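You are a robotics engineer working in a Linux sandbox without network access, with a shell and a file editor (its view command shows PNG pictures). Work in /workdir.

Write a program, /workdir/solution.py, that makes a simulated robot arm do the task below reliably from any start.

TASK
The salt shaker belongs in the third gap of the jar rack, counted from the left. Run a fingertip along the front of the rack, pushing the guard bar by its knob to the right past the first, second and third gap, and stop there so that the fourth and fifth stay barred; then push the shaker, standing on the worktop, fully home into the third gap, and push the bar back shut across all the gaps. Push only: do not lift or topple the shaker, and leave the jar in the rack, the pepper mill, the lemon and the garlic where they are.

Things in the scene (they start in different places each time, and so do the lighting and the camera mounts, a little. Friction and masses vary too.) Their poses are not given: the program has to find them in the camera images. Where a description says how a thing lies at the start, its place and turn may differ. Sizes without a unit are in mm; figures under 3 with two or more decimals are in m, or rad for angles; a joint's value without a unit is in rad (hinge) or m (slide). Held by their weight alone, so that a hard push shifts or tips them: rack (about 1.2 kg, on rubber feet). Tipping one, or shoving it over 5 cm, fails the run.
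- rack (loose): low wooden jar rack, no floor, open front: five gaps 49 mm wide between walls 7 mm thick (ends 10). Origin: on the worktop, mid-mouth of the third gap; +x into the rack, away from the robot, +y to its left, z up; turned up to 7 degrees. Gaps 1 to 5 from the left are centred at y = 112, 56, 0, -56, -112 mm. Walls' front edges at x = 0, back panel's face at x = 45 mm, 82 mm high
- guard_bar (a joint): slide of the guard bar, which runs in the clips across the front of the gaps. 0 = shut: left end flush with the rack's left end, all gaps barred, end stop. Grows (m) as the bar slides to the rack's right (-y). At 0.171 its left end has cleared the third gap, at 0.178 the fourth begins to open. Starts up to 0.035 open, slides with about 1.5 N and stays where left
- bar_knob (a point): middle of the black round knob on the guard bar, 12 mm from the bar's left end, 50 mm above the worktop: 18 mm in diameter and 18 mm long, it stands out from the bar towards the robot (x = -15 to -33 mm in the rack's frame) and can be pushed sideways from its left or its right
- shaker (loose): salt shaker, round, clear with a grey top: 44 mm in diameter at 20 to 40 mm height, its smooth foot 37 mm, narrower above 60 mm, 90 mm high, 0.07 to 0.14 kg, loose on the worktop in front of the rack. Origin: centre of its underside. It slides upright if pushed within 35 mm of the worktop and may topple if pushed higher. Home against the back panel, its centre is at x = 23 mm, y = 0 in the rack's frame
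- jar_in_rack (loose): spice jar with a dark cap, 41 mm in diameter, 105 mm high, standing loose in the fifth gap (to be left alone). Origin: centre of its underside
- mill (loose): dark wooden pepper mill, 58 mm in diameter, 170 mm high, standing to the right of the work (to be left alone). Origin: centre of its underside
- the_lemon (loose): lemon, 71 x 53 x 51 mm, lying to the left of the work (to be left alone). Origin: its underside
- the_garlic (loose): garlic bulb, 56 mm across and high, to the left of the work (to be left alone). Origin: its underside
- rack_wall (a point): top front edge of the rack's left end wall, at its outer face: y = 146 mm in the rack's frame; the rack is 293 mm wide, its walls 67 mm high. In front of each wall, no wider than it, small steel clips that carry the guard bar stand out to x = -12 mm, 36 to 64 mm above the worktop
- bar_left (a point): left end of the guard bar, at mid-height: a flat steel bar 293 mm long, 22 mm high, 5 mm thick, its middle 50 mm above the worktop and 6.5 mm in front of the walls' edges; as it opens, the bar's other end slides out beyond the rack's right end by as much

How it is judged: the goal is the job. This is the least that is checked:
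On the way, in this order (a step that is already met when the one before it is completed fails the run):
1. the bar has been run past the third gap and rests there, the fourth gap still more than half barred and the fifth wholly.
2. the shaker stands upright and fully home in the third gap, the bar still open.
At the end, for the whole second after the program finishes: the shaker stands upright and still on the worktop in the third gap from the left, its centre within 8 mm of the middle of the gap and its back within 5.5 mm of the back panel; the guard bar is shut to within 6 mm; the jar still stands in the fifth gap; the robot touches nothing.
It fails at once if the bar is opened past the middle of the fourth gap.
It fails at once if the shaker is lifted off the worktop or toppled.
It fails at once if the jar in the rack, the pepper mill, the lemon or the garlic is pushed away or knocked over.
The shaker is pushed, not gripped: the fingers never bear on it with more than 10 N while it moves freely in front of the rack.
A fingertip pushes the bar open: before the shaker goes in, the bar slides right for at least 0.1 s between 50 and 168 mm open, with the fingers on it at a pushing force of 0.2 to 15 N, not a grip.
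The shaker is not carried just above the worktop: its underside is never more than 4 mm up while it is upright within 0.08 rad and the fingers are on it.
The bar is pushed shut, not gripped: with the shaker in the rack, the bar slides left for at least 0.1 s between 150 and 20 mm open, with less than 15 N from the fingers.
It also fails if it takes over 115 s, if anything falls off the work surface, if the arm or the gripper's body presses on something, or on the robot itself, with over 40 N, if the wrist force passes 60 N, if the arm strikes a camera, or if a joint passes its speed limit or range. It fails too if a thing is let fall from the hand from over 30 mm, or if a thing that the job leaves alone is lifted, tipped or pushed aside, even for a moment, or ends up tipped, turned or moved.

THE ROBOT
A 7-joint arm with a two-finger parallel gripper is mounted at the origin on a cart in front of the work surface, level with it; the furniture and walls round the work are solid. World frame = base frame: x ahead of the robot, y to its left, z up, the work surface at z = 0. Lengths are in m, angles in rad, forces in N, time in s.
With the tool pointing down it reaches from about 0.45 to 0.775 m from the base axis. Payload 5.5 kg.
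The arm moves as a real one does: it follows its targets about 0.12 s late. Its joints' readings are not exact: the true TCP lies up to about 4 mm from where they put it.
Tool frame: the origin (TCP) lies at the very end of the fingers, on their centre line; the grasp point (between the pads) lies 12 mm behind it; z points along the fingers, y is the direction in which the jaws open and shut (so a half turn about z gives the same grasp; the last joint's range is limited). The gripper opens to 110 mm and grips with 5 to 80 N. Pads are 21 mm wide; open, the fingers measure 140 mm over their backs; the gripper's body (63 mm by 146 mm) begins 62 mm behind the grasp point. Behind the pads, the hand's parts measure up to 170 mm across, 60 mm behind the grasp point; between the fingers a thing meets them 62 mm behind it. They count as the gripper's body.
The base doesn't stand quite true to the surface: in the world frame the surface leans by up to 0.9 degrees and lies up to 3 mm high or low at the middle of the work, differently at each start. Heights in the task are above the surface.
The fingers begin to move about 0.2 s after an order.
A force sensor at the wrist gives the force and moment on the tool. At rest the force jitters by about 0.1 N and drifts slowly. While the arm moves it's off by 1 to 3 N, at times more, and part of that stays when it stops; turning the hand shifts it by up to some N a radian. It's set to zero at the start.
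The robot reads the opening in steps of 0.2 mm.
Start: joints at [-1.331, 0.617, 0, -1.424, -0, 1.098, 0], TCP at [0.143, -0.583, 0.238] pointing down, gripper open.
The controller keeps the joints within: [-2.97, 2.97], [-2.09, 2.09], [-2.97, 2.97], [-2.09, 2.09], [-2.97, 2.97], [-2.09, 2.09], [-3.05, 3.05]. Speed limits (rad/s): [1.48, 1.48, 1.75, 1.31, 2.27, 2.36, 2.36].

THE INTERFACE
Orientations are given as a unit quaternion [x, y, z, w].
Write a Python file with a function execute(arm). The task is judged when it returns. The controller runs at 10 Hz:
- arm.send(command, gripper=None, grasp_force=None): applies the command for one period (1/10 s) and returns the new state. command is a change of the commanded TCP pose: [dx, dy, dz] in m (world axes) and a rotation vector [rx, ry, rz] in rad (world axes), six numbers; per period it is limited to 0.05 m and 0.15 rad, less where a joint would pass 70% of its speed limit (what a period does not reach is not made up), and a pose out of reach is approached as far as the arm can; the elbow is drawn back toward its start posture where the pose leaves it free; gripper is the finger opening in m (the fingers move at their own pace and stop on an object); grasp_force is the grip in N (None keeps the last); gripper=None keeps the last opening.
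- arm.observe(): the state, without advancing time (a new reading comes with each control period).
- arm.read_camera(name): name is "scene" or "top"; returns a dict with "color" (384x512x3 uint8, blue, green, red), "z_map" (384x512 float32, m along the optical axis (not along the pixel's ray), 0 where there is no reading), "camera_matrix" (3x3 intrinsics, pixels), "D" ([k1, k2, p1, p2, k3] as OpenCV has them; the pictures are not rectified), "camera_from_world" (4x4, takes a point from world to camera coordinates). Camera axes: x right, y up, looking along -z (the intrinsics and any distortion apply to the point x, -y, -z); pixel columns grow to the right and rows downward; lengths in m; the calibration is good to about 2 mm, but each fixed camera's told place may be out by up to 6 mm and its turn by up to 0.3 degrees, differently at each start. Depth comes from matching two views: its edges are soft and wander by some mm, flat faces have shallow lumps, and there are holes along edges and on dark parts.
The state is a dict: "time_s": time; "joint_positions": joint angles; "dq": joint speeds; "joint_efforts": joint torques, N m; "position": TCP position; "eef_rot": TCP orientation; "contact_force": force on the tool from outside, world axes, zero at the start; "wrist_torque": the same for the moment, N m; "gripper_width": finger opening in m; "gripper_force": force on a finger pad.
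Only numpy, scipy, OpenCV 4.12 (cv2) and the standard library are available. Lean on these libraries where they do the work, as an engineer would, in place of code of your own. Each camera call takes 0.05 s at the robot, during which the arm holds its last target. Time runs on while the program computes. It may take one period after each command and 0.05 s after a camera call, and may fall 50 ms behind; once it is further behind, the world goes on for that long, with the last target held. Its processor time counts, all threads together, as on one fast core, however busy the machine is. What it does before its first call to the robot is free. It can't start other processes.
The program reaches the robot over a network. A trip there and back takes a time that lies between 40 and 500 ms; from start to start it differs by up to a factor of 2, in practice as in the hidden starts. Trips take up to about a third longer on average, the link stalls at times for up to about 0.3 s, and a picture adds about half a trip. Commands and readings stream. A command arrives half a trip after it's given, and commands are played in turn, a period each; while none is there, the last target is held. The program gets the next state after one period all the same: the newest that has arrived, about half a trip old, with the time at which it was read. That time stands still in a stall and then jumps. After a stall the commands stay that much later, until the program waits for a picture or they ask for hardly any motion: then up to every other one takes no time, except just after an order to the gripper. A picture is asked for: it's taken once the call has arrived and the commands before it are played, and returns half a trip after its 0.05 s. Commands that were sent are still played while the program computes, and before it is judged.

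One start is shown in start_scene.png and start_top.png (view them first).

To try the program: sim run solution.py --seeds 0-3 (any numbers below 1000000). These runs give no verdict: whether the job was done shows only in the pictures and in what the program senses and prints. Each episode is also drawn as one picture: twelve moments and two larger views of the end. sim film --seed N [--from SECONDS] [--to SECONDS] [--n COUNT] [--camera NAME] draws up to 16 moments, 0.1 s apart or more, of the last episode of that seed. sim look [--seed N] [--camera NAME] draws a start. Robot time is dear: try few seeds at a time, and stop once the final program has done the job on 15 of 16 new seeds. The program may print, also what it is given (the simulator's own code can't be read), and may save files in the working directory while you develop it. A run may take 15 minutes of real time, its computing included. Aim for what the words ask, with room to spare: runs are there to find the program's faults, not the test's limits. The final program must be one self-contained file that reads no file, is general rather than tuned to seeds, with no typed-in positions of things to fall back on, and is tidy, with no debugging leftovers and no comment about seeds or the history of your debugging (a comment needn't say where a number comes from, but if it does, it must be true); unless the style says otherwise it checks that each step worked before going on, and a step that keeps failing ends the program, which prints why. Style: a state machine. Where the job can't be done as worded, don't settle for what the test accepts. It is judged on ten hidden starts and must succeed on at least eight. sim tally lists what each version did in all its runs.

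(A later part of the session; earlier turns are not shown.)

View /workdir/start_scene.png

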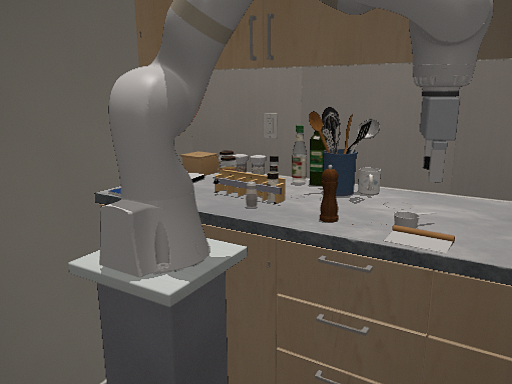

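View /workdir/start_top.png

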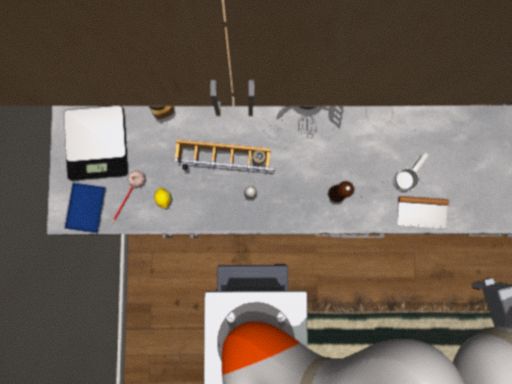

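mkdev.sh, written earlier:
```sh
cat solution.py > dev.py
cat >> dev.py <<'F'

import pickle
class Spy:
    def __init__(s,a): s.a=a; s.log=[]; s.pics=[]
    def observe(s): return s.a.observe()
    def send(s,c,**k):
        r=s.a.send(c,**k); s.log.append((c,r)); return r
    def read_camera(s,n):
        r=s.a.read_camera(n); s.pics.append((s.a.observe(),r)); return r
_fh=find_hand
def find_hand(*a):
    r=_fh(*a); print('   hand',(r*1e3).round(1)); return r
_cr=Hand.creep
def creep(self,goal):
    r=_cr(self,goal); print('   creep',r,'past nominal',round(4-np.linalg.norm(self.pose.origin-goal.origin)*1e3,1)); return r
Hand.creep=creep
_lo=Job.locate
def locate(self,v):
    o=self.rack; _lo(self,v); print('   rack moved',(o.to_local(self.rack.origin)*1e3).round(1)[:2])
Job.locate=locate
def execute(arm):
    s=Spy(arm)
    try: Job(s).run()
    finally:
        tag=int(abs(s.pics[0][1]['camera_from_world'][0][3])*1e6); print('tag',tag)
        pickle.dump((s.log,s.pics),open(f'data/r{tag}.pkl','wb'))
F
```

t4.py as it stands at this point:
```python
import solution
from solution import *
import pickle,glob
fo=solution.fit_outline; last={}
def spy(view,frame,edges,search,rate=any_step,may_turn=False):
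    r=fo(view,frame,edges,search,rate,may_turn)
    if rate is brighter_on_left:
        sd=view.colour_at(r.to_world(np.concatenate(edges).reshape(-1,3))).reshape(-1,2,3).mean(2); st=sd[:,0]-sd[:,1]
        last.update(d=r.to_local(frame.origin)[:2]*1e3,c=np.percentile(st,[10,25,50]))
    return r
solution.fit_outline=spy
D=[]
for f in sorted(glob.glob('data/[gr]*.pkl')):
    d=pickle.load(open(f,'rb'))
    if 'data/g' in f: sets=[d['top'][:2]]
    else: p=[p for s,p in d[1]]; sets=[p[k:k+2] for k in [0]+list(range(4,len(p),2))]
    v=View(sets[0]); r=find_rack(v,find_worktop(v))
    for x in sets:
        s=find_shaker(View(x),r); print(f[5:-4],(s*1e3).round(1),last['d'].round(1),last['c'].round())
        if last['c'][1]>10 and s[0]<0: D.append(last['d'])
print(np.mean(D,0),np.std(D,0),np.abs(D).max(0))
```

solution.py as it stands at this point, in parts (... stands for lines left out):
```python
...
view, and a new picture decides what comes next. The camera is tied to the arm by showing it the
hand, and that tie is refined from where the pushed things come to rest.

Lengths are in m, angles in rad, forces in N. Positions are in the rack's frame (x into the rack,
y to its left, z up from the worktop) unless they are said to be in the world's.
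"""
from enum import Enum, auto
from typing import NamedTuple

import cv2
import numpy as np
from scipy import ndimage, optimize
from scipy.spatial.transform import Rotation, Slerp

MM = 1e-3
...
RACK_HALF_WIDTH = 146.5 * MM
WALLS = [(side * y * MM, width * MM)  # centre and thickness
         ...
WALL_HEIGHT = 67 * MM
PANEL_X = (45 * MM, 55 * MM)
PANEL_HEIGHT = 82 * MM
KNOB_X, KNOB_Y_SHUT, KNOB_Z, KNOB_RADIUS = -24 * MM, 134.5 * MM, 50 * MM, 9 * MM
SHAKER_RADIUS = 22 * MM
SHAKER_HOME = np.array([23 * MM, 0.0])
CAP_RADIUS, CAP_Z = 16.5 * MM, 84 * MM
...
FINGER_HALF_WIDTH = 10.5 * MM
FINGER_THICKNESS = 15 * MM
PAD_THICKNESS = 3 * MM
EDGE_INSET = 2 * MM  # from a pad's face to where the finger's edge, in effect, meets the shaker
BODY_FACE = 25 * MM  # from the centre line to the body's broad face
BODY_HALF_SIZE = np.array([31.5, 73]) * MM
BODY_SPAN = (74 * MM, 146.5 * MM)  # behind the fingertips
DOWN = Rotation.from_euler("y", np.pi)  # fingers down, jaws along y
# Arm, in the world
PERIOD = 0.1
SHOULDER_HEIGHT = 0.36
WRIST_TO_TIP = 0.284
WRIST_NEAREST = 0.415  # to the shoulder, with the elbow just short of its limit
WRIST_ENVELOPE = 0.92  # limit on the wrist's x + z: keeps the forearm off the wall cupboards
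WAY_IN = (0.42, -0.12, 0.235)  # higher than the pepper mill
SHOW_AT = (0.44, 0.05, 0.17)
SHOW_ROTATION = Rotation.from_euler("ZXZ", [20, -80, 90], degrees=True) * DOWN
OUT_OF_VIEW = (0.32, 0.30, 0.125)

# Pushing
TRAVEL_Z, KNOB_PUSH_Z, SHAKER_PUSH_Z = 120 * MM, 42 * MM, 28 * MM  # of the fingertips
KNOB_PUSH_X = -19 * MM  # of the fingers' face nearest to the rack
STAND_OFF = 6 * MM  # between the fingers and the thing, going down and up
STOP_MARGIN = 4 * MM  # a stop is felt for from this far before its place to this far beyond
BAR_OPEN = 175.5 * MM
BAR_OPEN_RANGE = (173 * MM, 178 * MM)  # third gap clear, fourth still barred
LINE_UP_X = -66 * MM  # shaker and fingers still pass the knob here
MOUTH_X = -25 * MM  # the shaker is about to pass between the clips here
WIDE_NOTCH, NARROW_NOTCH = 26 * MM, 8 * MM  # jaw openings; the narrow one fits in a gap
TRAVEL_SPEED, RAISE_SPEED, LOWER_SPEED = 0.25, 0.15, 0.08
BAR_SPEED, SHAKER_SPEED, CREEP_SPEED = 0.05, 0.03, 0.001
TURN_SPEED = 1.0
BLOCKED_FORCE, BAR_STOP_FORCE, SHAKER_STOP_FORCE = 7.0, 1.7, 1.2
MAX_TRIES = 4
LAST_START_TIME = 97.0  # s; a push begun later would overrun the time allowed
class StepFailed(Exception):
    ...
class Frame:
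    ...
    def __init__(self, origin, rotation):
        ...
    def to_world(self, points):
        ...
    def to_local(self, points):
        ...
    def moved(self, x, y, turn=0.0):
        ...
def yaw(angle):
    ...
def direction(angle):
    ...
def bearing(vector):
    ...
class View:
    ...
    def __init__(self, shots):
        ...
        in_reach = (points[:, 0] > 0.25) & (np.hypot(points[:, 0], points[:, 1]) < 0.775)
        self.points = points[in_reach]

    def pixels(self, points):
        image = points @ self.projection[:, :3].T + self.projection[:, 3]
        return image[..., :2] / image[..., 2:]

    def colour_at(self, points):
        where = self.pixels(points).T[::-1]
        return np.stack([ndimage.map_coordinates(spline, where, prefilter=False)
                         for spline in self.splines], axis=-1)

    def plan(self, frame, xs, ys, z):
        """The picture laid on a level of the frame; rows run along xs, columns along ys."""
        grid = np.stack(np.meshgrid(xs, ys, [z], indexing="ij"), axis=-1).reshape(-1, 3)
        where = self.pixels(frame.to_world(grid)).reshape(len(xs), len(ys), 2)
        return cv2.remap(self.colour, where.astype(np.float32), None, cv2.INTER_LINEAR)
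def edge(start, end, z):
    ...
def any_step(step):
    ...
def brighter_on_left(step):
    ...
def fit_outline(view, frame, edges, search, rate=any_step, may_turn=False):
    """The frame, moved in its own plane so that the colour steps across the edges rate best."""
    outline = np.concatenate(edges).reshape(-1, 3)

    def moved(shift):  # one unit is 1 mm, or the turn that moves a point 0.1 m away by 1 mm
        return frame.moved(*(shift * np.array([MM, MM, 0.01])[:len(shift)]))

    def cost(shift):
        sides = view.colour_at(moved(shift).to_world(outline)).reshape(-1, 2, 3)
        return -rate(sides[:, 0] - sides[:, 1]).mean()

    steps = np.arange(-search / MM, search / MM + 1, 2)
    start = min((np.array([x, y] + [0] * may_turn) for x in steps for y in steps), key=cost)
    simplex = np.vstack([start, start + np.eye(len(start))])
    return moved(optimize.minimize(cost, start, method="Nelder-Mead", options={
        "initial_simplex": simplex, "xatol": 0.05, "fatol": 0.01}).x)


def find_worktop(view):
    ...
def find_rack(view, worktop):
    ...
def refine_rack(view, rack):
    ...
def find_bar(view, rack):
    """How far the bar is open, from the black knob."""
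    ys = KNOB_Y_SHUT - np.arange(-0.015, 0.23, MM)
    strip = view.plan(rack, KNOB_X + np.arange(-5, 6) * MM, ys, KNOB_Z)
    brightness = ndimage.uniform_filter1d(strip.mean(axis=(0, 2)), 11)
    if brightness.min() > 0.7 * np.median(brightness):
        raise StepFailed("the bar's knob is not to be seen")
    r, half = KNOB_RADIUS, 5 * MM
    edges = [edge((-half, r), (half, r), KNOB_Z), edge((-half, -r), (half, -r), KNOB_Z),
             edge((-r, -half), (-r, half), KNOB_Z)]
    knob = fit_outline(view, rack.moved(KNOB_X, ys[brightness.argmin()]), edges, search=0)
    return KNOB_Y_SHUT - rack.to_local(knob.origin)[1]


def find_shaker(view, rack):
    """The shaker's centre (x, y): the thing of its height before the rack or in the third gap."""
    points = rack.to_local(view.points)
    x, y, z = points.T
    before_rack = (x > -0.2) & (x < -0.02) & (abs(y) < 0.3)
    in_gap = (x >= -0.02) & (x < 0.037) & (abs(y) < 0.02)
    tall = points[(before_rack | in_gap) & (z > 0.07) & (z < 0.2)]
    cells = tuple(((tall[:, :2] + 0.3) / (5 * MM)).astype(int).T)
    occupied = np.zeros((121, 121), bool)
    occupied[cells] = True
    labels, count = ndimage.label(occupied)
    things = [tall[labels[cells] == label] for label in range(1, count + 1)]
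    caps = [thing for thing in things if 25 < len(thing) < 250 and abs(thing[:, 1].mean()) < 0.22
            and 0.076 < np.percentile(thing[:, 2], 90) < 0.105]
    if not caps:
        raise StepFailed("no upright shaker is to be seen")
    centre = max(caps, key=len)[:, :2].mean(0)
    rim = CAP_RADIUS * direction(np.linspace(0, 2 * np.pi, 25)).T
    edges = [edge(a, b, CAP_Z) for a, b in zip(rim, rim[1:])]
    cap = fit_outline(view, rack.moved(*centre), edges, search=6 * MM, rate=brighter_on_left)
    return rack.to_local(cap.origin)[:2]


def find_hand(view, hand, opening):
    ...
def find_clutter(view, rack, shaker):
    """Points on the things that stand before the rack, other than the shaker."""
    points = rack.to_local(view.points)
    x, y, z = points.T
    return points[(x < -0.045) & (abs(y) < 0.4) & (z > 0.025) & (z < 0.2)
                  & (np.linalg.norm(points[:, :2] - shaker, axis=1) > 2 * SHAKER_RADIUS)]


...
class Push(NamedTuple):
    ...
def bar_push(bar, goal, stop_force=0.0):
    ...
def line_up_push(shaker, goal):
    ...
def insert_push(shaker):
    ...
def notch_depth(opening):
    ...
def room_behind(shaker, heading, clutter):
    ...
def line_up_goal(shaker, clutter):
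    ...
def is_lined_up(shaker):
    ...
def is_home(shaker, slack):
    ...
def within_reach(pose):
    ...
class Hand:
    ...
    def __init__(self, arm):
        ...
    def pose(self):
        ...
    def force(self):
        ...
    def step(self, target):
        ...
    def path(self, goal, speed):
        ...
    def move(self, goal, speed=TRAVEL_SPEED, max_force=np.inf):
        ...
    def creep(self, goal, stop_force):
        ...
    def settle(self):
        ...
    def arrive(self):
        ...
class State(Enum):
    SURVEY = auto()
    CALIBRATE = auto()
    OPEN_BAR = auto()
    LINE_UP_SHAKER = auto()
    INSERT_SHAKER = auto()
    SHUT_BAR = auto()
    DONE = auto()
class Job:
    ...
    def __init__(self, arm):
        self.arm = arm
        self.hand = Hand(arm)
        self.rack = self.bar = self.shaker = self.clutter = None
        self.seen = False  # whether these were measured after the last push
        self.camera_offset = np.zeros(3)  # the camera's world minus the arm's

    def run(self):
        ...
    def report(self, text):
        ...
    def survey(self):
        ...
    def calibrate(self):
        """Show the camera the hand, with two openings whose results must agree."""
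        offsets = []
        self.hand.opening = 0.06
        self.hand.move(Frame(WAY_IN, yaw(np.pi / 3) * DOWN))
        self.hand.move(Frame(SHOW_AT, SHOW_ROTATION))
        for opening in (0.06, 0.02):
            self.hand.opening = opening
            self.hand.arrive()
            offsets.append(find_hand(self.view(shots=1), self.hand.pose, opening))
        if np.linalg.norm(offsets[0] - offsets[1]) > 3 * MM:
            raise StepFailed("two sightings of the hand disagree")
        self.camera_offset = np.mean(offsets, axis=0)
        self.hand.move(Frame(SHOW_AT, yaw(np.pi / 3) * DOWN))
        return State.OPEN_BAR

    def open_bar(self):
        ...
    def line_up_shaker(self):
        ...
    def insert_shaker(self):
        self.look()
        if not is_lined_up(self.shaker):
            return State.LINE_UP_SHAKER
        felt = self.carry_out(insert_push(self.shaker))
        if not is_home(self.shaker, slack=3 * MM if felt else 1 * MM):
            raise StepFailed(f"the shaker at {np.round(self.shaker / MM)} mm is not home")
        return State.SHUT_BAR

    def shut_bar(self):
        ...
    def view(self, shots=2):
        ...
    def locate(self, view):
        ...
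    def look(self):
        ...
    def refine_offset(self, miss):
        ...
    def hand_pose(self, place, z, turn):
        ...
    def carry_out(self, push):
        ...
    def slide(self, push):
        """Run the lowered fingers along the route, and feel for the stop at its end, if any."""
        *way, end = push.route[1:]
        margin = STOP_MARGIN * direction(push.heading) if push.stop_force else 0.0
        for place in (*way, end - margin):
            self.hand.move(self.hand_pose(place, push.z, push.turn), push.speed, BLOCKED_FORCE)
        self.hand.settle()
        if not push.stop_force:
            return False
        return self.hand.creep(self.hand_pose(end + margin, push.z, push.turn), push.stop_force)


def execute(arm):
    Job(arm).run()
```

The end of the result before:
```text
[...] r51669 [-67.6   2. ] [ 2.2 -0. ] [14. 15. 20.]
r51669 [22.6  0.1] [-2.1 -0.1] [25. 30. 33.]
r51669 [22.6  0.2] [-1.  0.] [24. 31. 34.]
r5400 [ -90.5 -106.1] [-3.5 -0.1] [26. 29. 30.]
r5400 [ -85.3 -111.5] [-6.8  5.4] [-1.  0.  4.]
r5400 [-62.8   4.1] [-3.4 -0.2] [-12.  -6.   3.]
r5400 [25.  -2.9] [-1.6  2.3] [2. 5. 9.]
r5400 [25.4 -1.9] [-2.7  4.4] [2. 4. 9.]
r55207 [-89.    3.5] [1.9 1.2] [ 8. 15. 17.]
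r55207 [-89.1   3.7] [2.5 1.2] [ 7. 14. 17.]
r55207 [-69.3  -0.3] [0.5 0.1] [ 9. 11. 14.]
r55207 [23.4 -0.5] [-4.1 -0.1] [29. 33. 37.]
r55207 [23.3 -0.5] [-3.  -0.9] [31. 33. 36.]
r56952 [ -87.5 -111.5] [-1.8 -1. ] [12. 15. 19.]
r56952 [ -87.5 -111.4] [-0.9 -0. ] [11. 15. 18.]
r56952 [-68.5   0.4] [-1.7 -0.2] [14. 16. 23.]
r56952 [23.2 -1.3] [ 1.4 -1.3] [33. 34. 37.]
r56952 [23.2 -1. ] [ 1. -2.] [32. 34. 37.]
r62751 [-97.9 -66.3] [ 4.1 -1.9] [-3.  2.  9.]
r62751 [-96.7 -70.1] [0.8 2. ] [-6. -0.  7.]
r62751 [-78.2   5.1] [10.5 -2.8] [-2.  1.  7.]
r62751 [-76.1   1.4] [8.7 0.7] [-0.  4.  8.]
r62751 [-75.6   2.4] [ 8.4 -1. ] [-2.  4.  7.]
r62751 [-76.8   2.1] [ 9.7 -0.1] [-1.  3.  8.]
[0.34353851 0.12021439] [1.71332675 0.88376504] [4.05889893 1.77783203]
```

```bash
cd /workdir; python3 - <<'E'
s=open('solution.py').read()
def rep(a,b):
    global s
    assert s.count(a)==1,(a,s.count(a)); s=s.replace(a,b)
rep('''    def colour_at(self, points):
        where = self.pixels(points).T[::-1]
        return np.stack([ndimage.map_coordinates(spline, where, prefilter=False)
                         for spline in self.splines], axis=-1)
''','''    def colour_steps(self, frame, outline):
        """The colour left of the outline minus that right of it, for each of its point pairs."""
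        where = self.pixels(frame.to_world(outline.reshape(-1, 3))).T[::-1]
        colours = np.stack([ndimage.map_coordinates(spline, where, prefilter=False)
                            for spline in self.splines], axis=-1)
        return colours[0::2] - colours[1::2]
''')
rep("outline = np.concatenate(edges).reshape(-1, 3)","outline = np.concatenate(edges)")
rep('''        sides = view.colour_at(moved(shift).to_world(outline)).reshape(-1, 2, 3)
        return -rate(sides[:, 0] - sides[:, 1]).mean()
''','''        return -rate(view.colour_steps(moved(shift), outline)).mean()
''')
rep('''in the third gap."""
    points''','''in the third gap.

    The cap's outline is sharper than the depth, but counts only if it stands out all round.
    """
    points''')
rep('''    return rack.to_local(cap.origin)[:2]
''','''    contrast = view.colour_steps(cap, np.concatenate(edges)).mean(axis=1)
    return rack.to_local(cap.origin)[:2] if np.percentile(contrast, 10) > 4 else centre
''')
rep('''    if brightness.min() > 0.7 * np.median(brightness):
''','''    x, y, z = rack.to_local(view.points).T
    bare = y[(abs(x - KNOB_X) < 5 * MM) & (abs(z) < 0.015)]
    brightness[(abs(ys[:, None] - bare) < 4 * MM).sum(axis=1) > 4] = np.inf  # rules out shadows
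    if brightness.min() > 0.8 * np.percentile(strip.mean(axis=2), 75):
''')
rep("SHOW_AT = (0.44, 0.05, 0.17)","SHOW_PLACES = [(0.44, 0.05, 0.17), (0.43, 0.12, 0.17)]  # tried in turn, for a change of light")
rep("from typing","from itertools import cycle\nfrom typing")
rep("        self.hand = Hand(arm)\n","        self.hand = Hand(arm)\n        self.show_places = cycle(SHOW_PLACES)\n")
rep("        offsets = []\n","        place, offsets = next(self.show_places), []\n")
s=s.replace("Frame(SHOW_AT,","Frame(place,")
rep("offsets[1]) > 3 * MM","offsets[1]) > 3.5 * MM")
rep("BAR_OPEN = 175.5","BAR_OPEN = 175")
rep("STOP_MARGIN = 4 * MM  # a stop is felt for from this far before its place to this far beyond","STOP_SPAN = (-4 * MM, 6 * MM)  # where a stop is felt for, from its expected place")
a=s.index("        margin = STOP_MARGIN"); b=s.index("\n\ndef execute")
s=s[:a]+'''        early, late = end + np.outer(STOP_SPAN, direction(push.heading))
        for place in (*way, early if push.stop_force else end):
            self.hand.move(self.hand_pose(place, push.z, push.turn), push.speed, BLOCKED_FORCE)
        self.hand.settle()
        if not push.stop_force:
            return False
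        return self.hand.creep(self.hand_pose(late, push.z, push.turn), push.stop_force)
'''+s[b:]
rep("slack=3 * MM if felt","slack=5 * MM if felt")
open('solution.py','w').write(s)
E
cat > t5.py <<'E'
from solution import *
import pickle,glob
for f in sorted(glob.glob('data/[gr]*.pkl')):
    d=pickle.load(open(f,'rb'))
    if 'data/g' in f: sets=[d['top'][:2]]
    else: p=[p for s,p in d[1]]; sets=[p[k:k+2] for k in [0]+list(range(4,len(p),2))]
    v=View(sets[0]); r=find_rack(v,find_worktop(v)); print(f[5:-4],end=': ')
    for x in sets:
        v=View(x); r=refine_rack(v,r); q=find_bar(v,r); P=r.to_local(v.points); k=KNOB_Y_SHUT-q
        n=((abs(P[:,0]-KNOB_X)<.005)&(abs(P[:,1]-k)<.004)&(abs(P[:,2])<.015)).sum()
        st=v.plan(r,KNOB_X+np.arange(-5,6)*MM,KNOB_Y_SHUT-np.arange(-.015,.23,MM),KNOB_Z); kb=v.plan(r,KNOB_X+np.arange(-5,6)*MM,k+np.arange(-5,6)*MM,KNOB_Z).mean()
        print(round(q*1e3,1),n,'%.2f'%(kb/np.percentile(st.mean(2),75)),(find_shaker(v,r)*1e3).round(1),end=' | ')
    print()
E
python3 t5.py; sed -i 's/round(4-np/round(6-np/' mkdev.sh; sh mkdev.sh
cat >> dev.py <<'E'
_f2=find_hand; _n=[0]
def find_hand(*a):
    _n[0]+=1; return _f2(*a)+(.01 if _n[0]==1 else 0)
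E
sim run dev.py --seeds 106,111
```

```text
g19319: 26.8 0 0.38 [-82.8 -87.7] | 
g22763: 10.2 4 0.23 [ -82.  -112.7] | 
g23549: 1.1 0 0.22 [-81.3  -6.6] | 
g33481: 26.9 0 0.33 [-92.4  51.1] | 
g37650: 13.6 1 0.22 [-76.5  30.8] | 
g43274: 2.1 0 0.23 [-93.4  -3.5] | 
g44424: 33.6 0 0.19 [ -85.2 -111.7] | 
g46154: 34.1 0 0.29 [-89.7  42.1] | 
g46957: 23.6 0 0.25 [-93.2 118.8] | 
g47182: 30.1 1 0.20 [-95.6 -51.1] | 
g51412: 29.5 1 0.37 [-92.8 -56.8] | 
g51669: 21.6 0 0.22 [-85.6 103.5] | 
g52007: 18.0 0 0.29 [-84.8  21.3] | 
g55207: 16.2 1 0.25 [-89.    3.6] | 
g56952: 21.0 0 0.26 [ -87.6 -111.4] | 
g57879: 29.7 0 0.40 [-94.5  58.1] | 
r19319: 26.8 0 0.38 [-82.8 -87.7] | 174.1 0 0.34 [-83.2 -87.6] | 174.1 0 0.34 [-68.1  -0.5] | 173.8 0 0.34 [23.5  0.7] | 0.5 0 0.39 [23.2 -0.3] | 
r43274: 2.1 0 0.23 [-93.4  -3.5] | 173.9 0 0.23 [-93.3  -3.6] | 173.9 0 0.23 [-70.7   1. ] | 173.8 0 0.22 [23.1  0.3] | 1.5 0 0.22 [22.9 -0.8] | 
r44424: 33.6 0 0.20 [ -85.1 -111.8] | 174.1 0 0.19 [ -84.6 -113.8] | 173.4 0 0.19 [-69.3  -1.9] | 173.5 0 0.19 [22.7 -1.3] | -0.2 0 0.19 [22.9 -1.4] | 
r46957: 23.6 0 0.25 [-93.2 118.8] | 173.2 0 0.24 [-93.1 118.9] | 173.3 0 0.24 [-69.6   2.9] | 173.3 0 0.24 [23.2 -2.1] | -0.6 0 0.24 [23.3 -2. ] | 
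r51669: 21.4 0 0.22 [-85.7 103.2] | 178.1 0 0.21 [-85.8 103.1] | 176.1 0 0.21 [-85.9 102.9] | 176.0 0 0.20 [-67.5   2. ] | 176.1 0 0.21 [22.7  0.1] | -0.2 0 0.23 [22.5 -0.3] | 
r5400: 2.6 2 0.25 [ -90.5 -106.1] | 174.7 0 0.14 [ -92.6 -106.3] | 174.8 0 0.14 [-67.    3.9] | 174.8 0 0.13 [22.7 -0.3] | -0.1 1 0.24 [22.4  2.2] | 
r55207: 16.1 0 0.25 [-89.    3.5] | 176.4 0 0.24 [-89.1   3.7] | 176.3 0 0.24 [-69.3  -0.3] | 176.4 0 0.24 [23.4 -0.6] | 0.2 2 0.25 [23.2 -1. ] | 
r56952: 21.0 0 0.26 [ -87.6 -111.4] | 175.1 0 0.26 [ -87.6 -111.3] | 175.0 0 0.26 [-68.6   0.5] | 175.0 0 0.26 [23.2 -1.2] | -1.0 0 0.27 [23.1 -0.9] | 
r62751: 31.8 0 0.43 [-93.9 -68.1] | 176.2 0 0.25 [-94.8 -70.1] | 176.4 0 0.26 [-67.5   0.8] | 176.2 0 0.25 [-67.3   0.6] | 176.2 0 0.25 [-67.1  -0.1] | 176.1 0 0.25 [-67.    0.5] | 
seed 106: ran (79.03 s, 0.75 s of it while the program computed)
  peaks (forces smoothed over 0.04 s; joint_speed as a share of its limit): {'wrist_N': 4.93, 'joint_speed': 0.68}
  printed:
       rack moved [0. 0.]
      0.8 s  SURVEY -> CALIBRATE: bar 2.6 mm open, shaker at [ -90.5 -106.1] mm
       hand [-3.3 -6.6 -3.8]
       hand [-3.6 -6.1 -3.3]
      8.4 s  CALIBRATE failed: two sightings of the hand disagree
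       hand [-2.5 -5.3 -3.3]
       hand [-2.1 -5.5 -3.8]
     17.0 s  CALIBRATE -> OPEN_BAR: bar 2.6 mm open, shaker at [ -90.5 -106.1] mm
       rack moved [ 0.9 -0.2]
     29.0 s  OPEN_BAR -> LINE_UP_SHAKER: bar 175.0 mm open, shaker at [ -93.8 -107.1] mm
       rack moved [-0.2  0. ]
     42.4 s  LINE_UP_SHAKER -> INSERT_SHAKER: bar 174.9 mm open, shaker at [-68.3   3. ] mm
       creep True past nominal 0.2
       rack moved [ 0.1 -0.1]
     59.8 s  INSERT_SHAKER -> SHUT_BAR: bar 174.7 mm open, shaker at [19.6 -0.2] mm
       creep True past nominal 0.9
       rack moved [-0.2  0.5]
     77.6 s  SHUT_BAR -> DONE: bar -0.1 mm open, shaker at [21.4 -1. ] mm
    tag 5400
seed 111: ran (75.87 s, 0.77 s of it while the program computed)
  peaks (forces smoothed over 0.04 s; joint_speed as a share of its limit): {'wrist_N': 4.79, 'joint_speed': 0.67}
  printed:
       rack moved [0. 0.]
      1.0 s  SURVEY -> CALIBRATE: bar 31.8 mm open, shaker at [-93.9 -68.1] mm
       hand [-0.7 -7.6 -0.9]
       hand [-1.3 -5.6 -0.7]
      8.1 s  CALIBRATE failed: two sightings of the hand disagree
       hand [ 0.3 -7.1 -1.5]
       hand [ 0.4 -7.4 -1.5]
     16.6 s  CALIBRATE -> OPEN_BAR: bar 31.8 mm open, shaker at [-93.9 -68.1] mm
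       rack moved [-0.2  0.5]
     27.8 s  OPEN_BAR -> LINE_UP_SHAKER: bar 175.5 mm open, shaker at [-93.4 -70.1] mm
       rack moved [ 0.2 -0. ]
     39.8 s  LINE_UP_SHAKER -> INSERT_SHAKER: bar 175.4 mm open, shaker at [-70.4   0.5] mm
       creep True past nominal 1.1
       rack moved [-0.1  0. ]
     58.2 s  INSERT_SHAKER -> SHUT_BAR: bar 175.2 mm open, shaker at [21.6 -1.4] mm
       creep True past nominal -0.6
       rack moved [-0.   0.1]
     74.4 s  SHUT_BAR -> DONE: bar 0.2 mm open, shaker at [21.9 -0.6] mm
    tag 62751
seed 106 drawn, picture: /workdir/pics/film_41_106.png
seed 111 drawn, picture: /workdir/pics/film_41_111.png
2 run
```

```bash
cd /workdir; python3 t5.py > before.txt; python3 - <<'E'
s=open('solution.py').read()
a=s.index("    x, y, z = rack.to_local(view.points).T\n    bare"); b=s.index("    if brightness.min() > 0.8")
s=s[:a]+'''    points = rack.to_local(view.points)
    _, y, z = points[abs(points[:, 0] - KNOB_X) < 7 * MM].T
    near = abs(ys[:, None] - y) < 7 * MM
    bare = (near.sum(axis=1) > 12) & ~(near & (z > 0.015)).any(axis=1)
    brightness[bare] = np.inf  # a dark patch on the bare worktop is a shadow
'''+s[b:]
open('solution.py','w').write(s)
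E
python3 t5.py | diff - before.txt && echo same; awk 'length>100' solution.py
for r in 200-203 204-207 208-211 212-215; do sim run solution.py --seeds $r > out_$r.txt; grep -v "printed\|CALIBRATE -> \|drawn" out_$r.txt | sed 's/(forces.*limit)//'; [ $(grep -c "> DONE" out_$r.txt) = 4 ] || break; done
python3 - <<'E'
import cv2,glob,numpy as np
t=[]
for n in range(200,216):
    f=glob.glob(f'pics/film_*_{n}.png')
    if not f: t.append(t[0]*0); continue
    im=cv2.imread(f[0]); a=np.vstack([im[820:970,140:500],im[850:970,760:1120]]); cv2.putText(a,str(n),(3,14),0,.5,(0,0,255)); t.append(a)
cv2.imwrite('a.png',cv2.resize(np.vstack([np.hstack(t[i:i+4]) for i in range(0,16,4)]),None,fx=1.35,fy=1.35,interpolation=cv2.INTER_CUBIC))
E
sim tally | tail -3
```

View /workdir/a.png

```text
same
seed 200: ran (67.15 s, 0.18 s of it while the program computed)
  peaks : {'wrist_N': 5.93, 'joint_speed': 0.68}
      0.8 s  SURVEY -> CALIBRATE: bar 20.5 mm open, shaker at [-93.4 -30.1] mm
     21.0 s  OPEN_BAR -> LINE_UP_SHAKER: bar 173.2 mm open, shaker at [-93.4 -30.1] mm
     31.0 s  LINE_UP_SHAKER -> INSERT_SHAKER: bar 173.6 mm open, shaker at [-69.2  -1. ] mm
     47.8 s  INSERT_SHAKER -> SHUT_BAR: bar 173.6 mm open, shaker at [23.  -3.1] mm
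     65.7 s  SHUT_BAR -> DONE: bar 0.9 mm open, shaker at [23.1 -3.2] mm
seed 201: ran (71.42 s, 0.16 s of it while the program computed)
  peaks : {'wrist_N': 5.27, 'joint_speed': 0.66}
      1.1 s  SURVEY -> CALIBRATE: bar 11.8 mm open, shaker at [-80.6 108.6] mm
     22.5 s  OPEN_BAR -> LINE_UP_SHAKER: bar 174.5 mm open, shaker at [-80.6 108.7] mm
     35.3 s  LINE_UP_SHAKER -> INSERT_SHAKER: bar 174.6 mm open, shaker at [-69.1   0.5] mm
     52.3 s  INSERT_SHAKER -> SHUT_BAR: bar 174.9 mm open, shaker at [22.9 -0.2] mm
     70.0 s  SHUT_BAR -> DONE: bar -0.0 mm open, shaker at [23.1 -0.1] mm
seed 202: ran (71.38 s, 0.11 s of it while the program computed)
  peaks : {'wrist_N': 5.98, 'joint_speed': 0.65}
      1.0 s  SURVEY -> CALIBRATE: bar 6.0 mm open, shaker at [-86.4  46.7] mm
     22.2 s  OPEN_BAR -> LINE_UP_SHAKER: bar 175.4 mm open, shaker at [-86.4  46.6] mm
     32.9 s  LINE_UP_SHAKER -> INSERT_SHAKER: bar 175.2 mm open, shaker at [-64.5   0.8] mm
     52.2 s  INSERT_SHAKER -> SHUT_BAR: bar 175.3 mm open, shaker at [22.5  0.2] mm
     69.9 s  SHUT_BAR -> DONE: bar -0.9 mm open, shaker at [22.2 -0.3] mm
seed 203: ran (68.99 s, 0.12 s of it while the program computed)
  peaks : {'wrist_N': 4.35, 'joint_speed': 0.64}
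      1.0 s  SURVEY -> CALIBRATE: bar 9.5 mm open, shaker at [-80.7  90.5] mm
     22.7 s  OPEN_BAR -> LINE_UP_SHAKER: bar 173.9 mm open, shaker at [-83.6  89.7] mm
     34.8 s  LINE_UP_SHAKER -> INSERT_SHAKER: bar 173.8 mm open, shaker at [-68.    3.5] mm
     50.7 s  INSERT_SHAKER -> SHUT_BAR: bar 173.3 mm open, shaker at [20.9  3.6] mm
     67.5 s  SHUT_BAR -> DONE: bar 0.1 mm open, shaker at [22.7  1.4] mm
4 run
seed 204: ran (75.77 s, 0.16 s of it while the program computed)
  peaks : {'wrist_N': 5.06, 'joint_speed': 0.67}
      1.1 s  SURVEY -> CALIBRATE: bar 15.0 mm open, shaker at [-76.5  60.2] mm
     22.1 s  OPEN_BAR -> LINE_UP_SHAKER: bar 177.3 mm open, shaker at [-78.3  61.9] mm
     31.9 s  LINE_UP_SHAKER failed: the shaker at [-68.  21.] mm is not yet lined up
     40.9 s  LINE_UP_SHAKER -> INSERT_SHAKER: bar 177.1 mm open, shaker at [-67.   -3.7] mm
     56.3 s  INSERT_SHAKER -> SHUT_BAR: bar 177.1 mm open, shaker at [23.5 -1.8] mm
     74.3 s  SHUT_BAR -> DONE: bar 0.3 mm open, shaker at [23.1 -2. ] mm
seed 205: ran (70.18 s, 0.17 s of it while the program computed)
  peaks : {'wrist_N': 5.26, 'joint_speed': 0.68}
      0.9 s  SURVEY -> CALIBRATE: bar 25.7 mm open, shaker at [-87.5 111.7] mm
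     21.7 s  OPEN_BAR -> LINE_UP_SHAKER: bar 174.3 mm open, shaker at [-88.4 111.5] mm
     34.5 s  LINE_UP_SHAKER -> INSERT_SHAKER: bar 174.0 mm open, shaker at [-69.2  -0. ] mm
     51.5 s  INSERT_SHAKER -> SHUT_BAR: bar 174.1 mm open, shaker at [21.4 -1.2] mm
     68.8 s  SHUT_BAR -> DONE: bar -0.3 mm open, shaker at [21.4 -1.6] mm
seed 206: ran (73.24 s, 0.09 s of it while the program computed)
  peaks : {'wrist_N': 6.95, 'joint_speed': 0.68}
      0.8 s  SURVEY -> CALIBRATE: bar 14.7 mm open, shaker at [-83.9  87.4] mm
     20.3 s  OPEN_BAR -> LINE_UP_SHAKER: bar 174.9 mm open, shaker at [-83.8  87.4] mm
     30.8 s  LINE_UP_SHAKER failed: the shaker at [-84.  23.] mm is not yet lined up
     39.0 s  LINE_UP_SHAKER -> INSERT_SHAKER: bar 174.9 mm open, shaker at [-65.9  -0.9] mm
     55.0 s  INSERT_SHAKER -> SHUT_BAR: bar 174.7 mm open, shaker at [23.6 -2.3] mm
     71.8 s  SHUT_BAR -> DONE: bar 0.0 mm open, shaker at [23.6 -2.2] mm
seed 207: ran (68.49 s, 0.09 s of it while the program computed)
  peaks : {'wrist_N': 6.22, 'joint_speed': 0.67}
      0.8 s  SURVEY -> CALIBRATE: bar 18.5 mm open, shaker at [-83.2 117.8] mm
     20.7 s  OPEN_BAR -> LINE_UP_SHAKER: bar 175.1 mm open, shaker at [-83.2 117.9] mm
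     33.2 s  LINE_UP_SHAKER -> INSERT_SHAKER: bar 174.6 mm open, shaker at [-66.7  -1.5] mm
     50.5 s  INSERT_SHAKER -> SHUT_BAR: bar 174.9 mm open, shaker at [24.2 -1.8] mm
     67.1 s  SHUT_BAR -> DONE: bar -0.3 mm open, shaker at [24.  -1.8] mm
4 run
seed 208: ran (67.68 s, 0.14 s of it while the program computed)
  peaks : {'wrist_N': 4.01, 'joint_speed': 0.66}
      1.1 s  SURVEY -> CALIBRATE: bar 14.4 mm open, shaker at [-93.4 -53.9] mm
     22.3 s  OPEN_BAR -> LINE_UP_SHAKER: bar 176.0 mm open, shaker at [-93.5 -54. ] mm
     33.2 s  LINE_UP_SHAKER -> INSERT_SHAKER: bar 176.0 mm open, shaker at [-68.5   0.9] mm
     50.0 s  INSERT_SHAKER -> SHUT_BAR: bar 176.0 mm open, shaker at [22.4  0.8] mm
     66.2 s  SHUT_BAR -> DONE: bar 1.0 mm open, shaker at [22.5  0.5] mm
seed 209: ran (63.59 s, 0.1 s of it while the program computed)
  peaks : {'wrist_N': 5.99, 'joint_speed': 0.67}
      0.7 s  SURVEY -> CALIBRATE: bar 29.4 mm open, shaker at [-83.4  40.2] mm
     20.1 s  OPEN_BAR -> LINE_UP_SHAKER: bar 175.1 mm open, shaker at [-83.7  40.2] mm
     29.4 s  LINE_UP_SHAKER -> INSERT_SHAKER: bar 174.9 mm open, shaker at [-70.   -0.2] mm
     45.6 s  INSERT_SHAKER -> SHUT_BAR: bar 174.9 mm open, shaker at [23.5  1.2] mm
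     62.2 s  SHUT_BAR -> DONE: bar 0.3 mm open, shaker at [23.5  1.1] mm
seed 210: ran (67.33 s, 0.09 s of it while the program computed)
  peaks : {'wrist_N': 7.17, 'joint_speed': 0.67}
      1.0 s  SURVEY -> CALIBRATE: bar 8.2 mm open, shaker at [-81.1  30.9] mm
     21.4 s  OPEN_BAR -> LINE_UP_SHAKER: bar 174.1 mm open, shaker at [-81.1  30.8] mm
     31.0 s  LINE_UP_SHAKER -> INSERT_SHAKER: bar 174.0 mm open, shaker at [-68.7   0.2] mm
     47.7 s  INSERT_SHAKER -> SHUT_BAR: bar 173.9 mm open, shaker at [23.  -1.8] mm
     65.9 s  SHUT_BAR -> DONE: bar 0.3 mm open, shaker at [22.6 -1.5] mm
seed 211: ran (69.75 s, 0.21 s of it while the program computed)
  peaks : {'wrist_N': 4.53, 'joint_speed': 0.68}
      1.0 s  SURVEY -> CALIBRATE: bar 18.9 mm open, shaker at [-91.1  30.7] mm
     22.2 s  OPEN_BAR -> LINE_UP_SHAKER: bar 173.8 mm open, shaker at [-91.2  30.7] mm
     31.6 s  LINE_UP_SHAKER -> INSERT_SHAKER: bar 173.8 mm open, shaker at [-66.2  -2.6] mm
     50.3 s  INSERT_SHAKER -> SHUT_BAR: bar 174.1 mm open, shaker at [23.2 -2.1] mm
     68.3 s  SHUT_BAR -> DONE: bar -0.1 mm open, shaker at [23.  -2.4] mm
4 run
seed 212: ran (65.73 s, 0.15 s of it while the program computed)
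  peaks : {'wrist_N': 4.32, 'joint_speed': 0.64}
      0.7 s  SURVEY -> CALIBRATE: bar 5.7 mm open, shaker at [-91.1  60.5] mm
     20.8 s  OPEN_BAR -> LINE_UP_SHAKER: bar 174.9 mm open, shaker at [-91.2  60.5] mm
     31.1 s  LINE_UP_SHAKER -> INSERT_SHAKER: bar 175.1 mm open, shaker at [-68.3   0.7] mm
     47.9 s  INSERT_SHAKER -> SHUT_BAR: bar 175.2 mm open, shaker at [22.6 -0.4] mm
     64.3 s  SHUT_BAR -> DONE: bar -0.5 mm open, shaker at [22.2 -0.4] mm
seed 213: ran (72.19 s, 0.17 s of it while the program computed)
  peaks : {'wrist_N': 5.17, 'joint_speed': 0.65}
      1.0 s  SURVEY -> CALIBRATE: bar 17.8 mm open, shaker at [-79.9 -99.5] mm
     22.4 s  OPEN_BAR -> LINE_UP_SHAKER: bar 173.6 mm open, shaker at [-79.8 -99.1] mm
     35.6 s  LINE_UP_SHAKER -> INSERT_SHAKER: bar 173.5 mm open, shaker at [-69.    1.6] mm
     53.1 s  INSERT_SHAKER -> SHUT_BAR: bar 173.3 mm open, shaker at [23.  -1.2] mm
     70.7 s  SHUT_BAR -> DONE: bar -0.6 mm open, shaker at [23.1 -1.3] mm
seed 214: ran (71.3 s, 0.14 s of it while the program computed)
  peaks : {'wrist_N': 5.23, 'joint_speed': 0.66}
      1.0 s  SURVEY -> CALIBRATE: bar 1.6 mm open, shaker at [-83.  -85.7] mm
     22.3 s  OPEN_BAR -> LINE_UP_SHAKER: bar 174.5 mm open, shaker at [-83.  -85.6] mm
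     34.5 s  LINE_UP_SHAKER -> INSERT_SHAKER: bar 174.5 mm open, shaker at [-67.3   0.4] mm
     51.7 s  INSERT_SHAKER -> SHUT_BAR: bar 174.5 mm open, shaker at [22.6 -2.3] mm
     69.8 s  SHUT_BAR -> DONE: bar -0.7 mm open, shaker at [22.9 -2.4] mm
seed 215: ran (68.95 s, 0.1 s of it while the program computed)
  peaks : {'wrist_N': 4.21, 'joint_speed': 0.63}
      0.8 s  SURVEY -> CALIBRATE: bar 11.5 mm open, shaker at [-79.  -36.7] mm
     21.3 s  OPEN_BAR -> LINE_UP_SHAKER: bar 175.9 mm open, shaker at [-77.7 -36.1] mm
     32.3 s  LINE_UP_SHAKER -> INSERT_SHAKER: bar 175.6 mm open, shaker at [-69.6   3. ] mm
     50.2 s  INSERT_SHAKER -> SHUT_BAR: bar 175.7 mm open, shaker at [23.9  0.2] mm
     67.5 s  SHUT_BAR -> DONE: bar -0.7 mm open, shaker at [23.7  0.2] mm
4 run
version 8, dev.py: 2 runs, on seeds 106,111; peak wrist force 5 N, highest fall 0 mm, largest shift of a thing to be left alone 0 mm
version 9, dev.py: 2 runs, on seeds 106,111; peak wrist force 5 N, highest fall 0 mm, largest shift of a thing to be left alone 0 mm
version 10, solution.py as it stands: 16 runs, on seeds 200-215; peak wrist force 7 N, highest fall 0 mm, largest shift of a thing to be left alone 0 mm
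```

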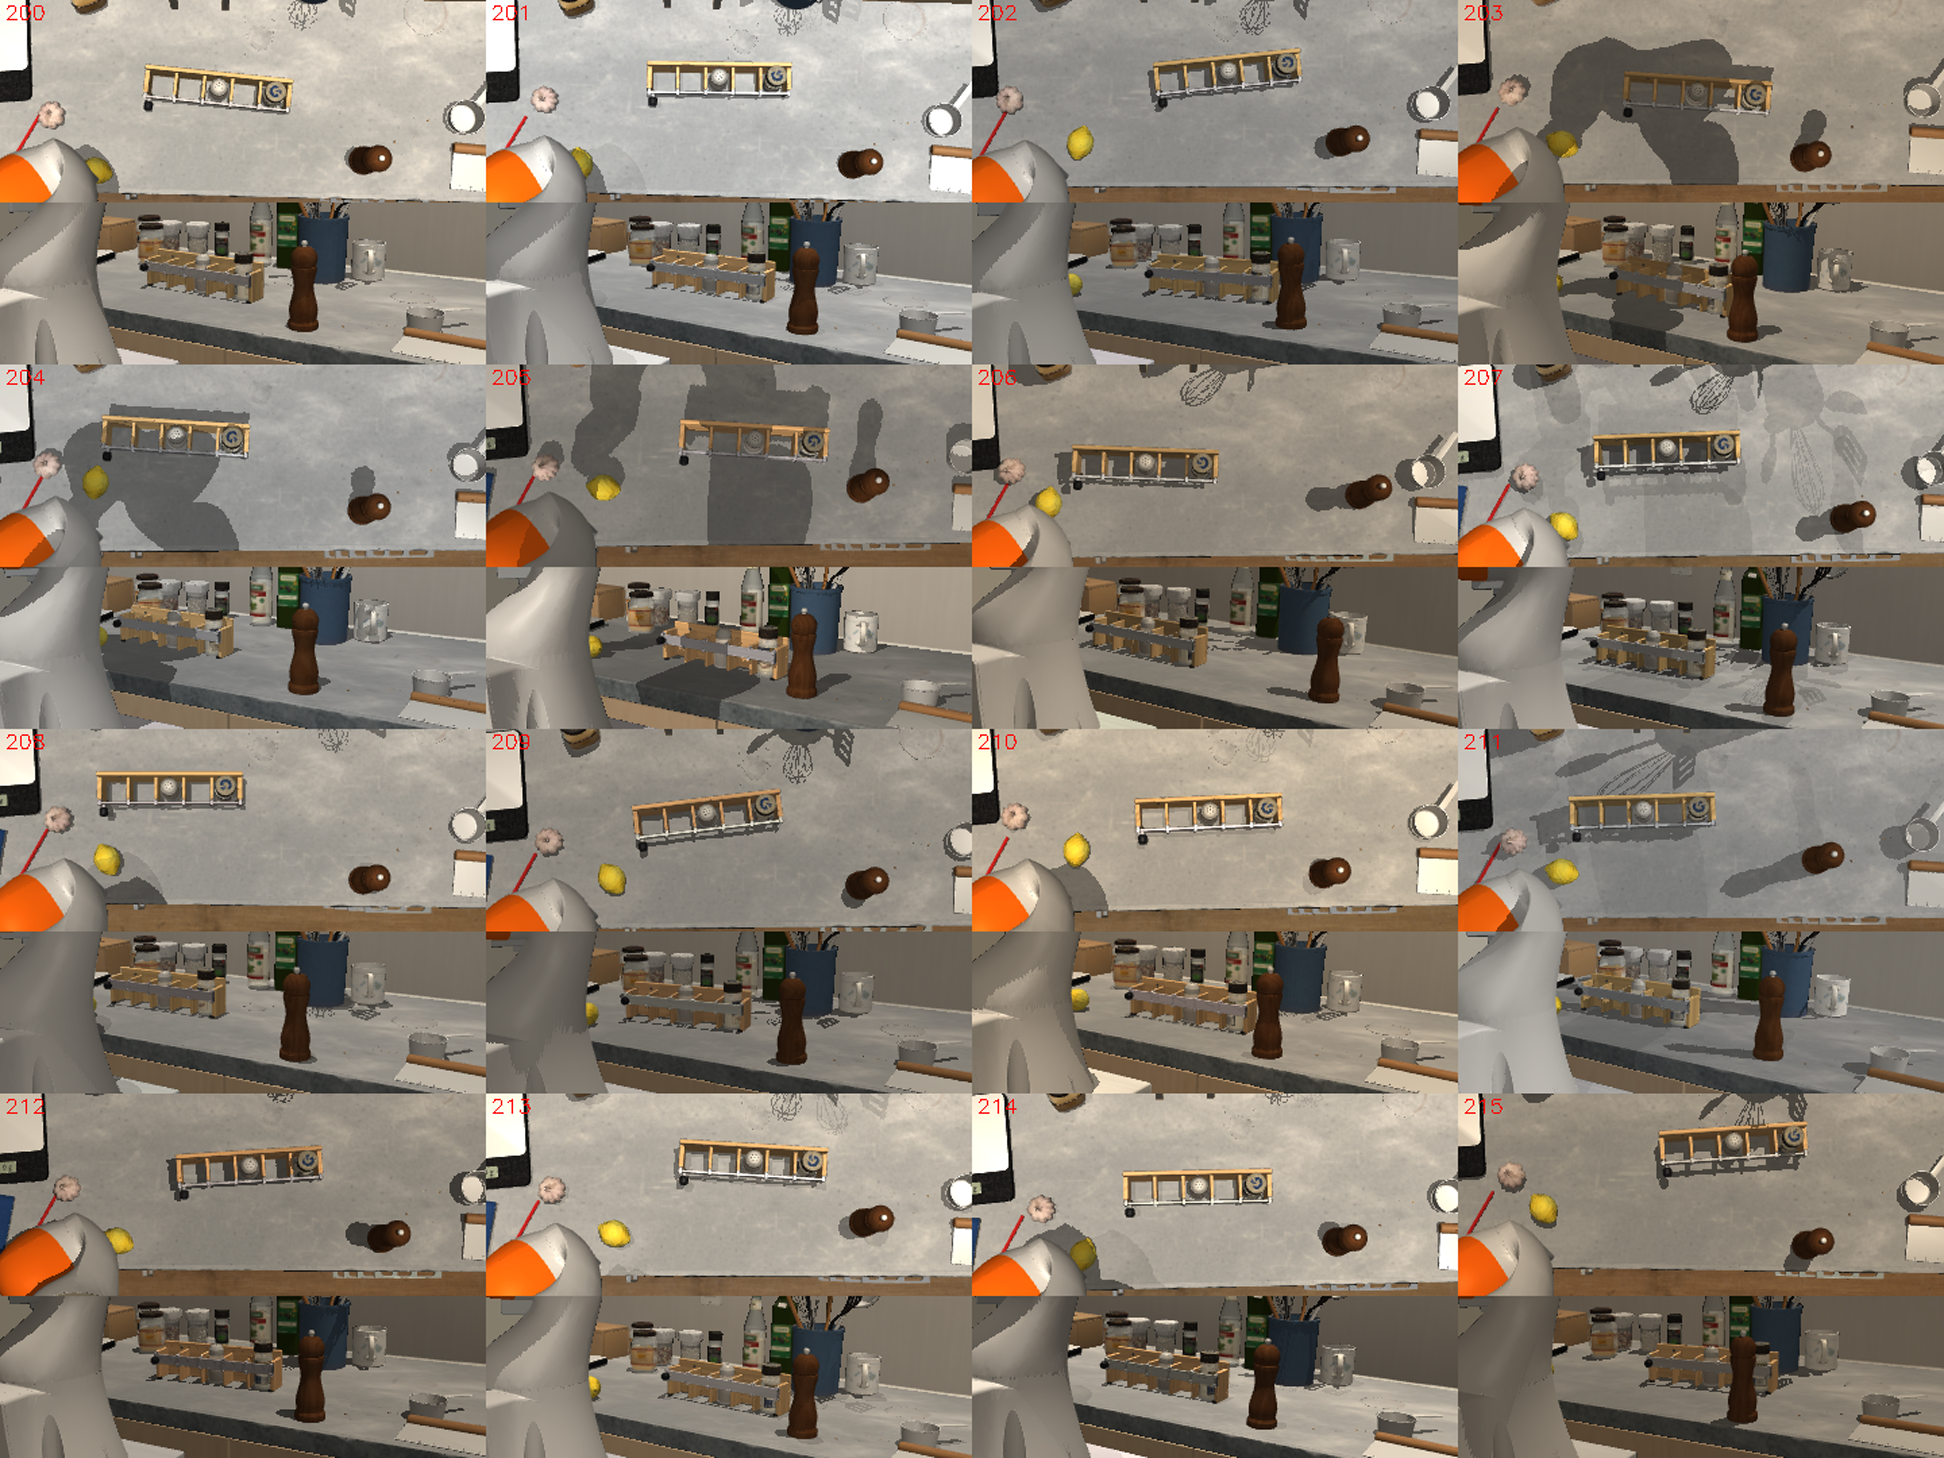

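```bash
cd /workdir; a=$(sim film --seed 206 --from 20 --to 30 --n 6 --camera top | awk '{print $2}'); b=$(sim film --seed 204 --from 21.8 --to 31.5 --n 6 --camera top | awk '{print $2}'); c=$(sim film --seed 206 --from 23.5 --to 28.5 --n 6 --camera scene | awk '{print $2}'); python3 -c "
import cv2,numpy as np
cv2.imwrite('a.png',np.vstack([cv2.imread(f) for f in ('$a','$b','$c')]))"; grep -c "CALIBRATE failed" out_2*.txt; grep -n -i "seed\|open(\|pickle" solution.py; sim tally | tail -1
```

View /workdir/a.png

```text
out_200-203.txt:0
out_204-207.txt:0
out_208-211.txt:0
out_212-215.txt:0
version 10, solution.py as it stands: 16 runs, on seeds 200-215; peak wrist force 7 N, highest fall 0 mm, largest shift of a thing to be left alone 0 mm
```

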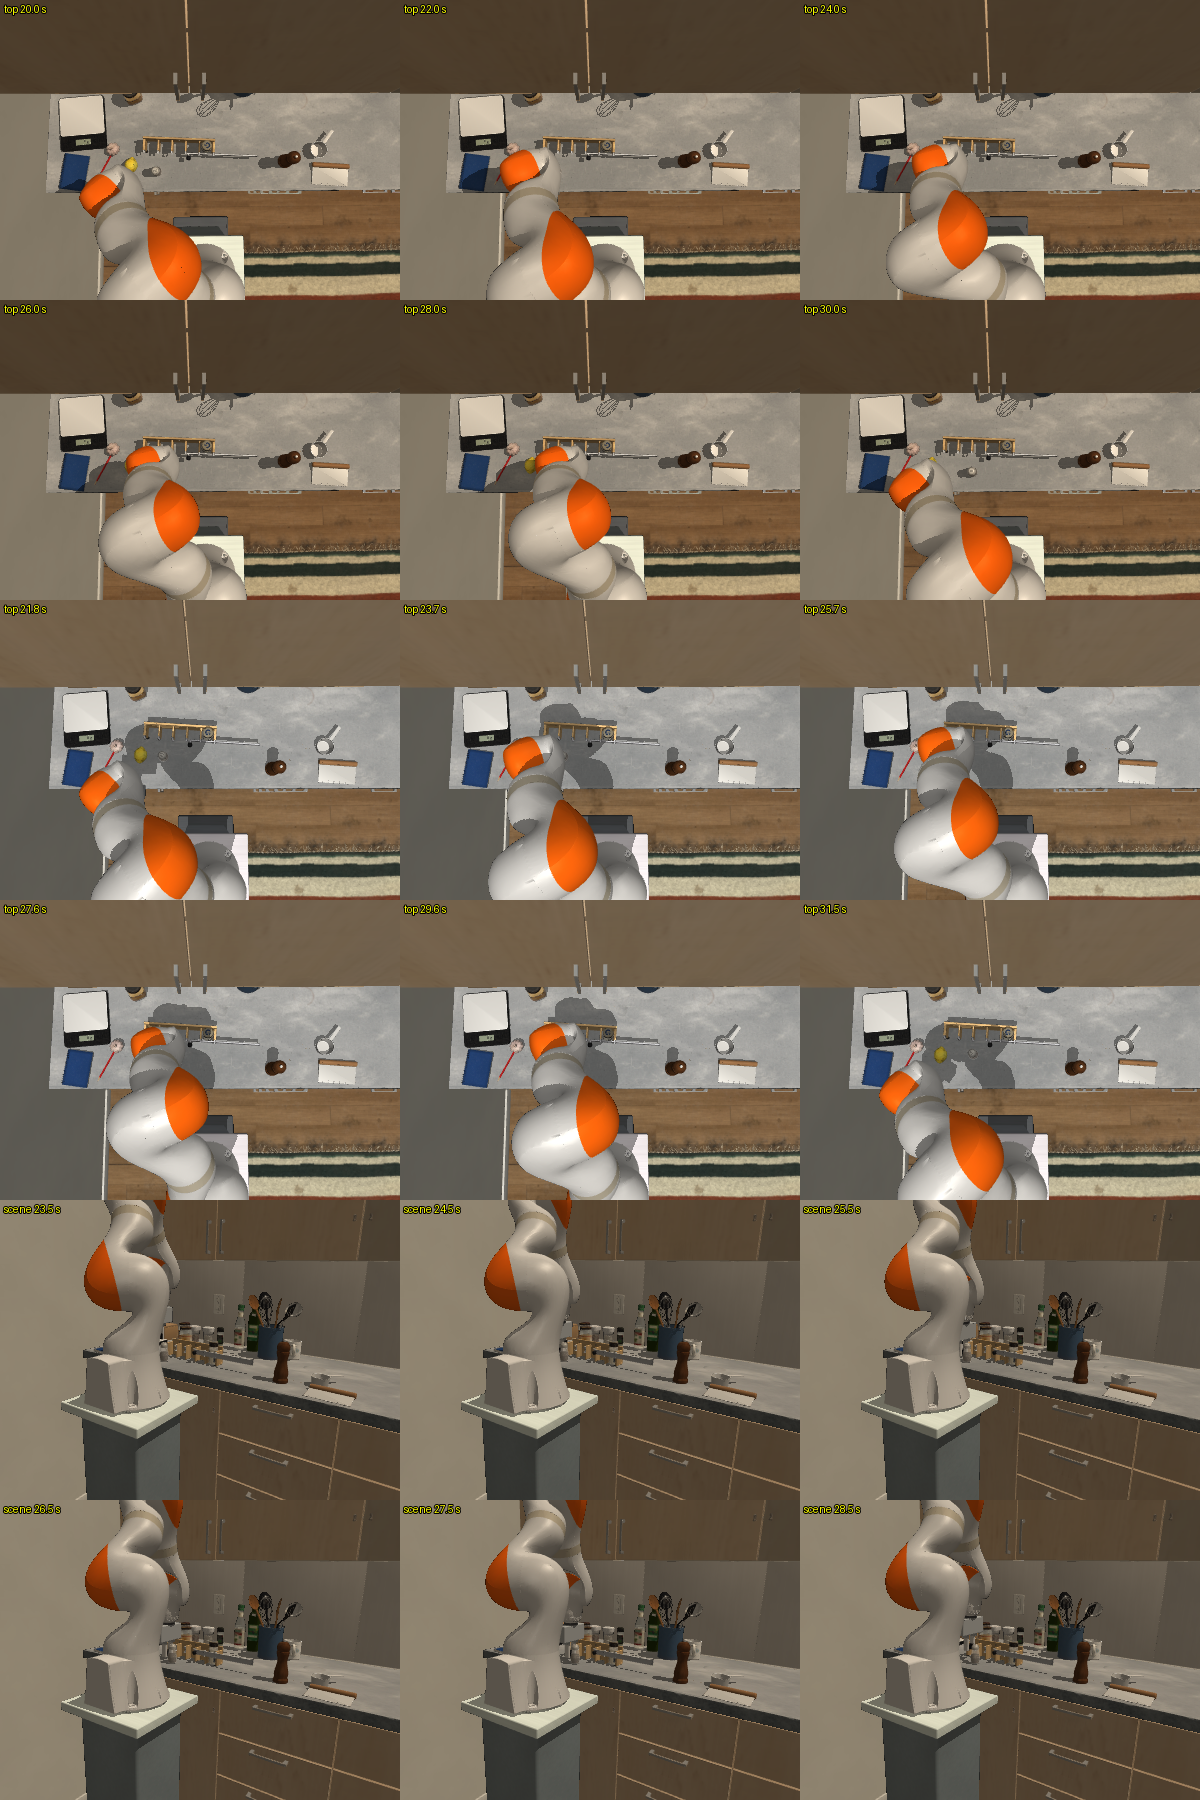

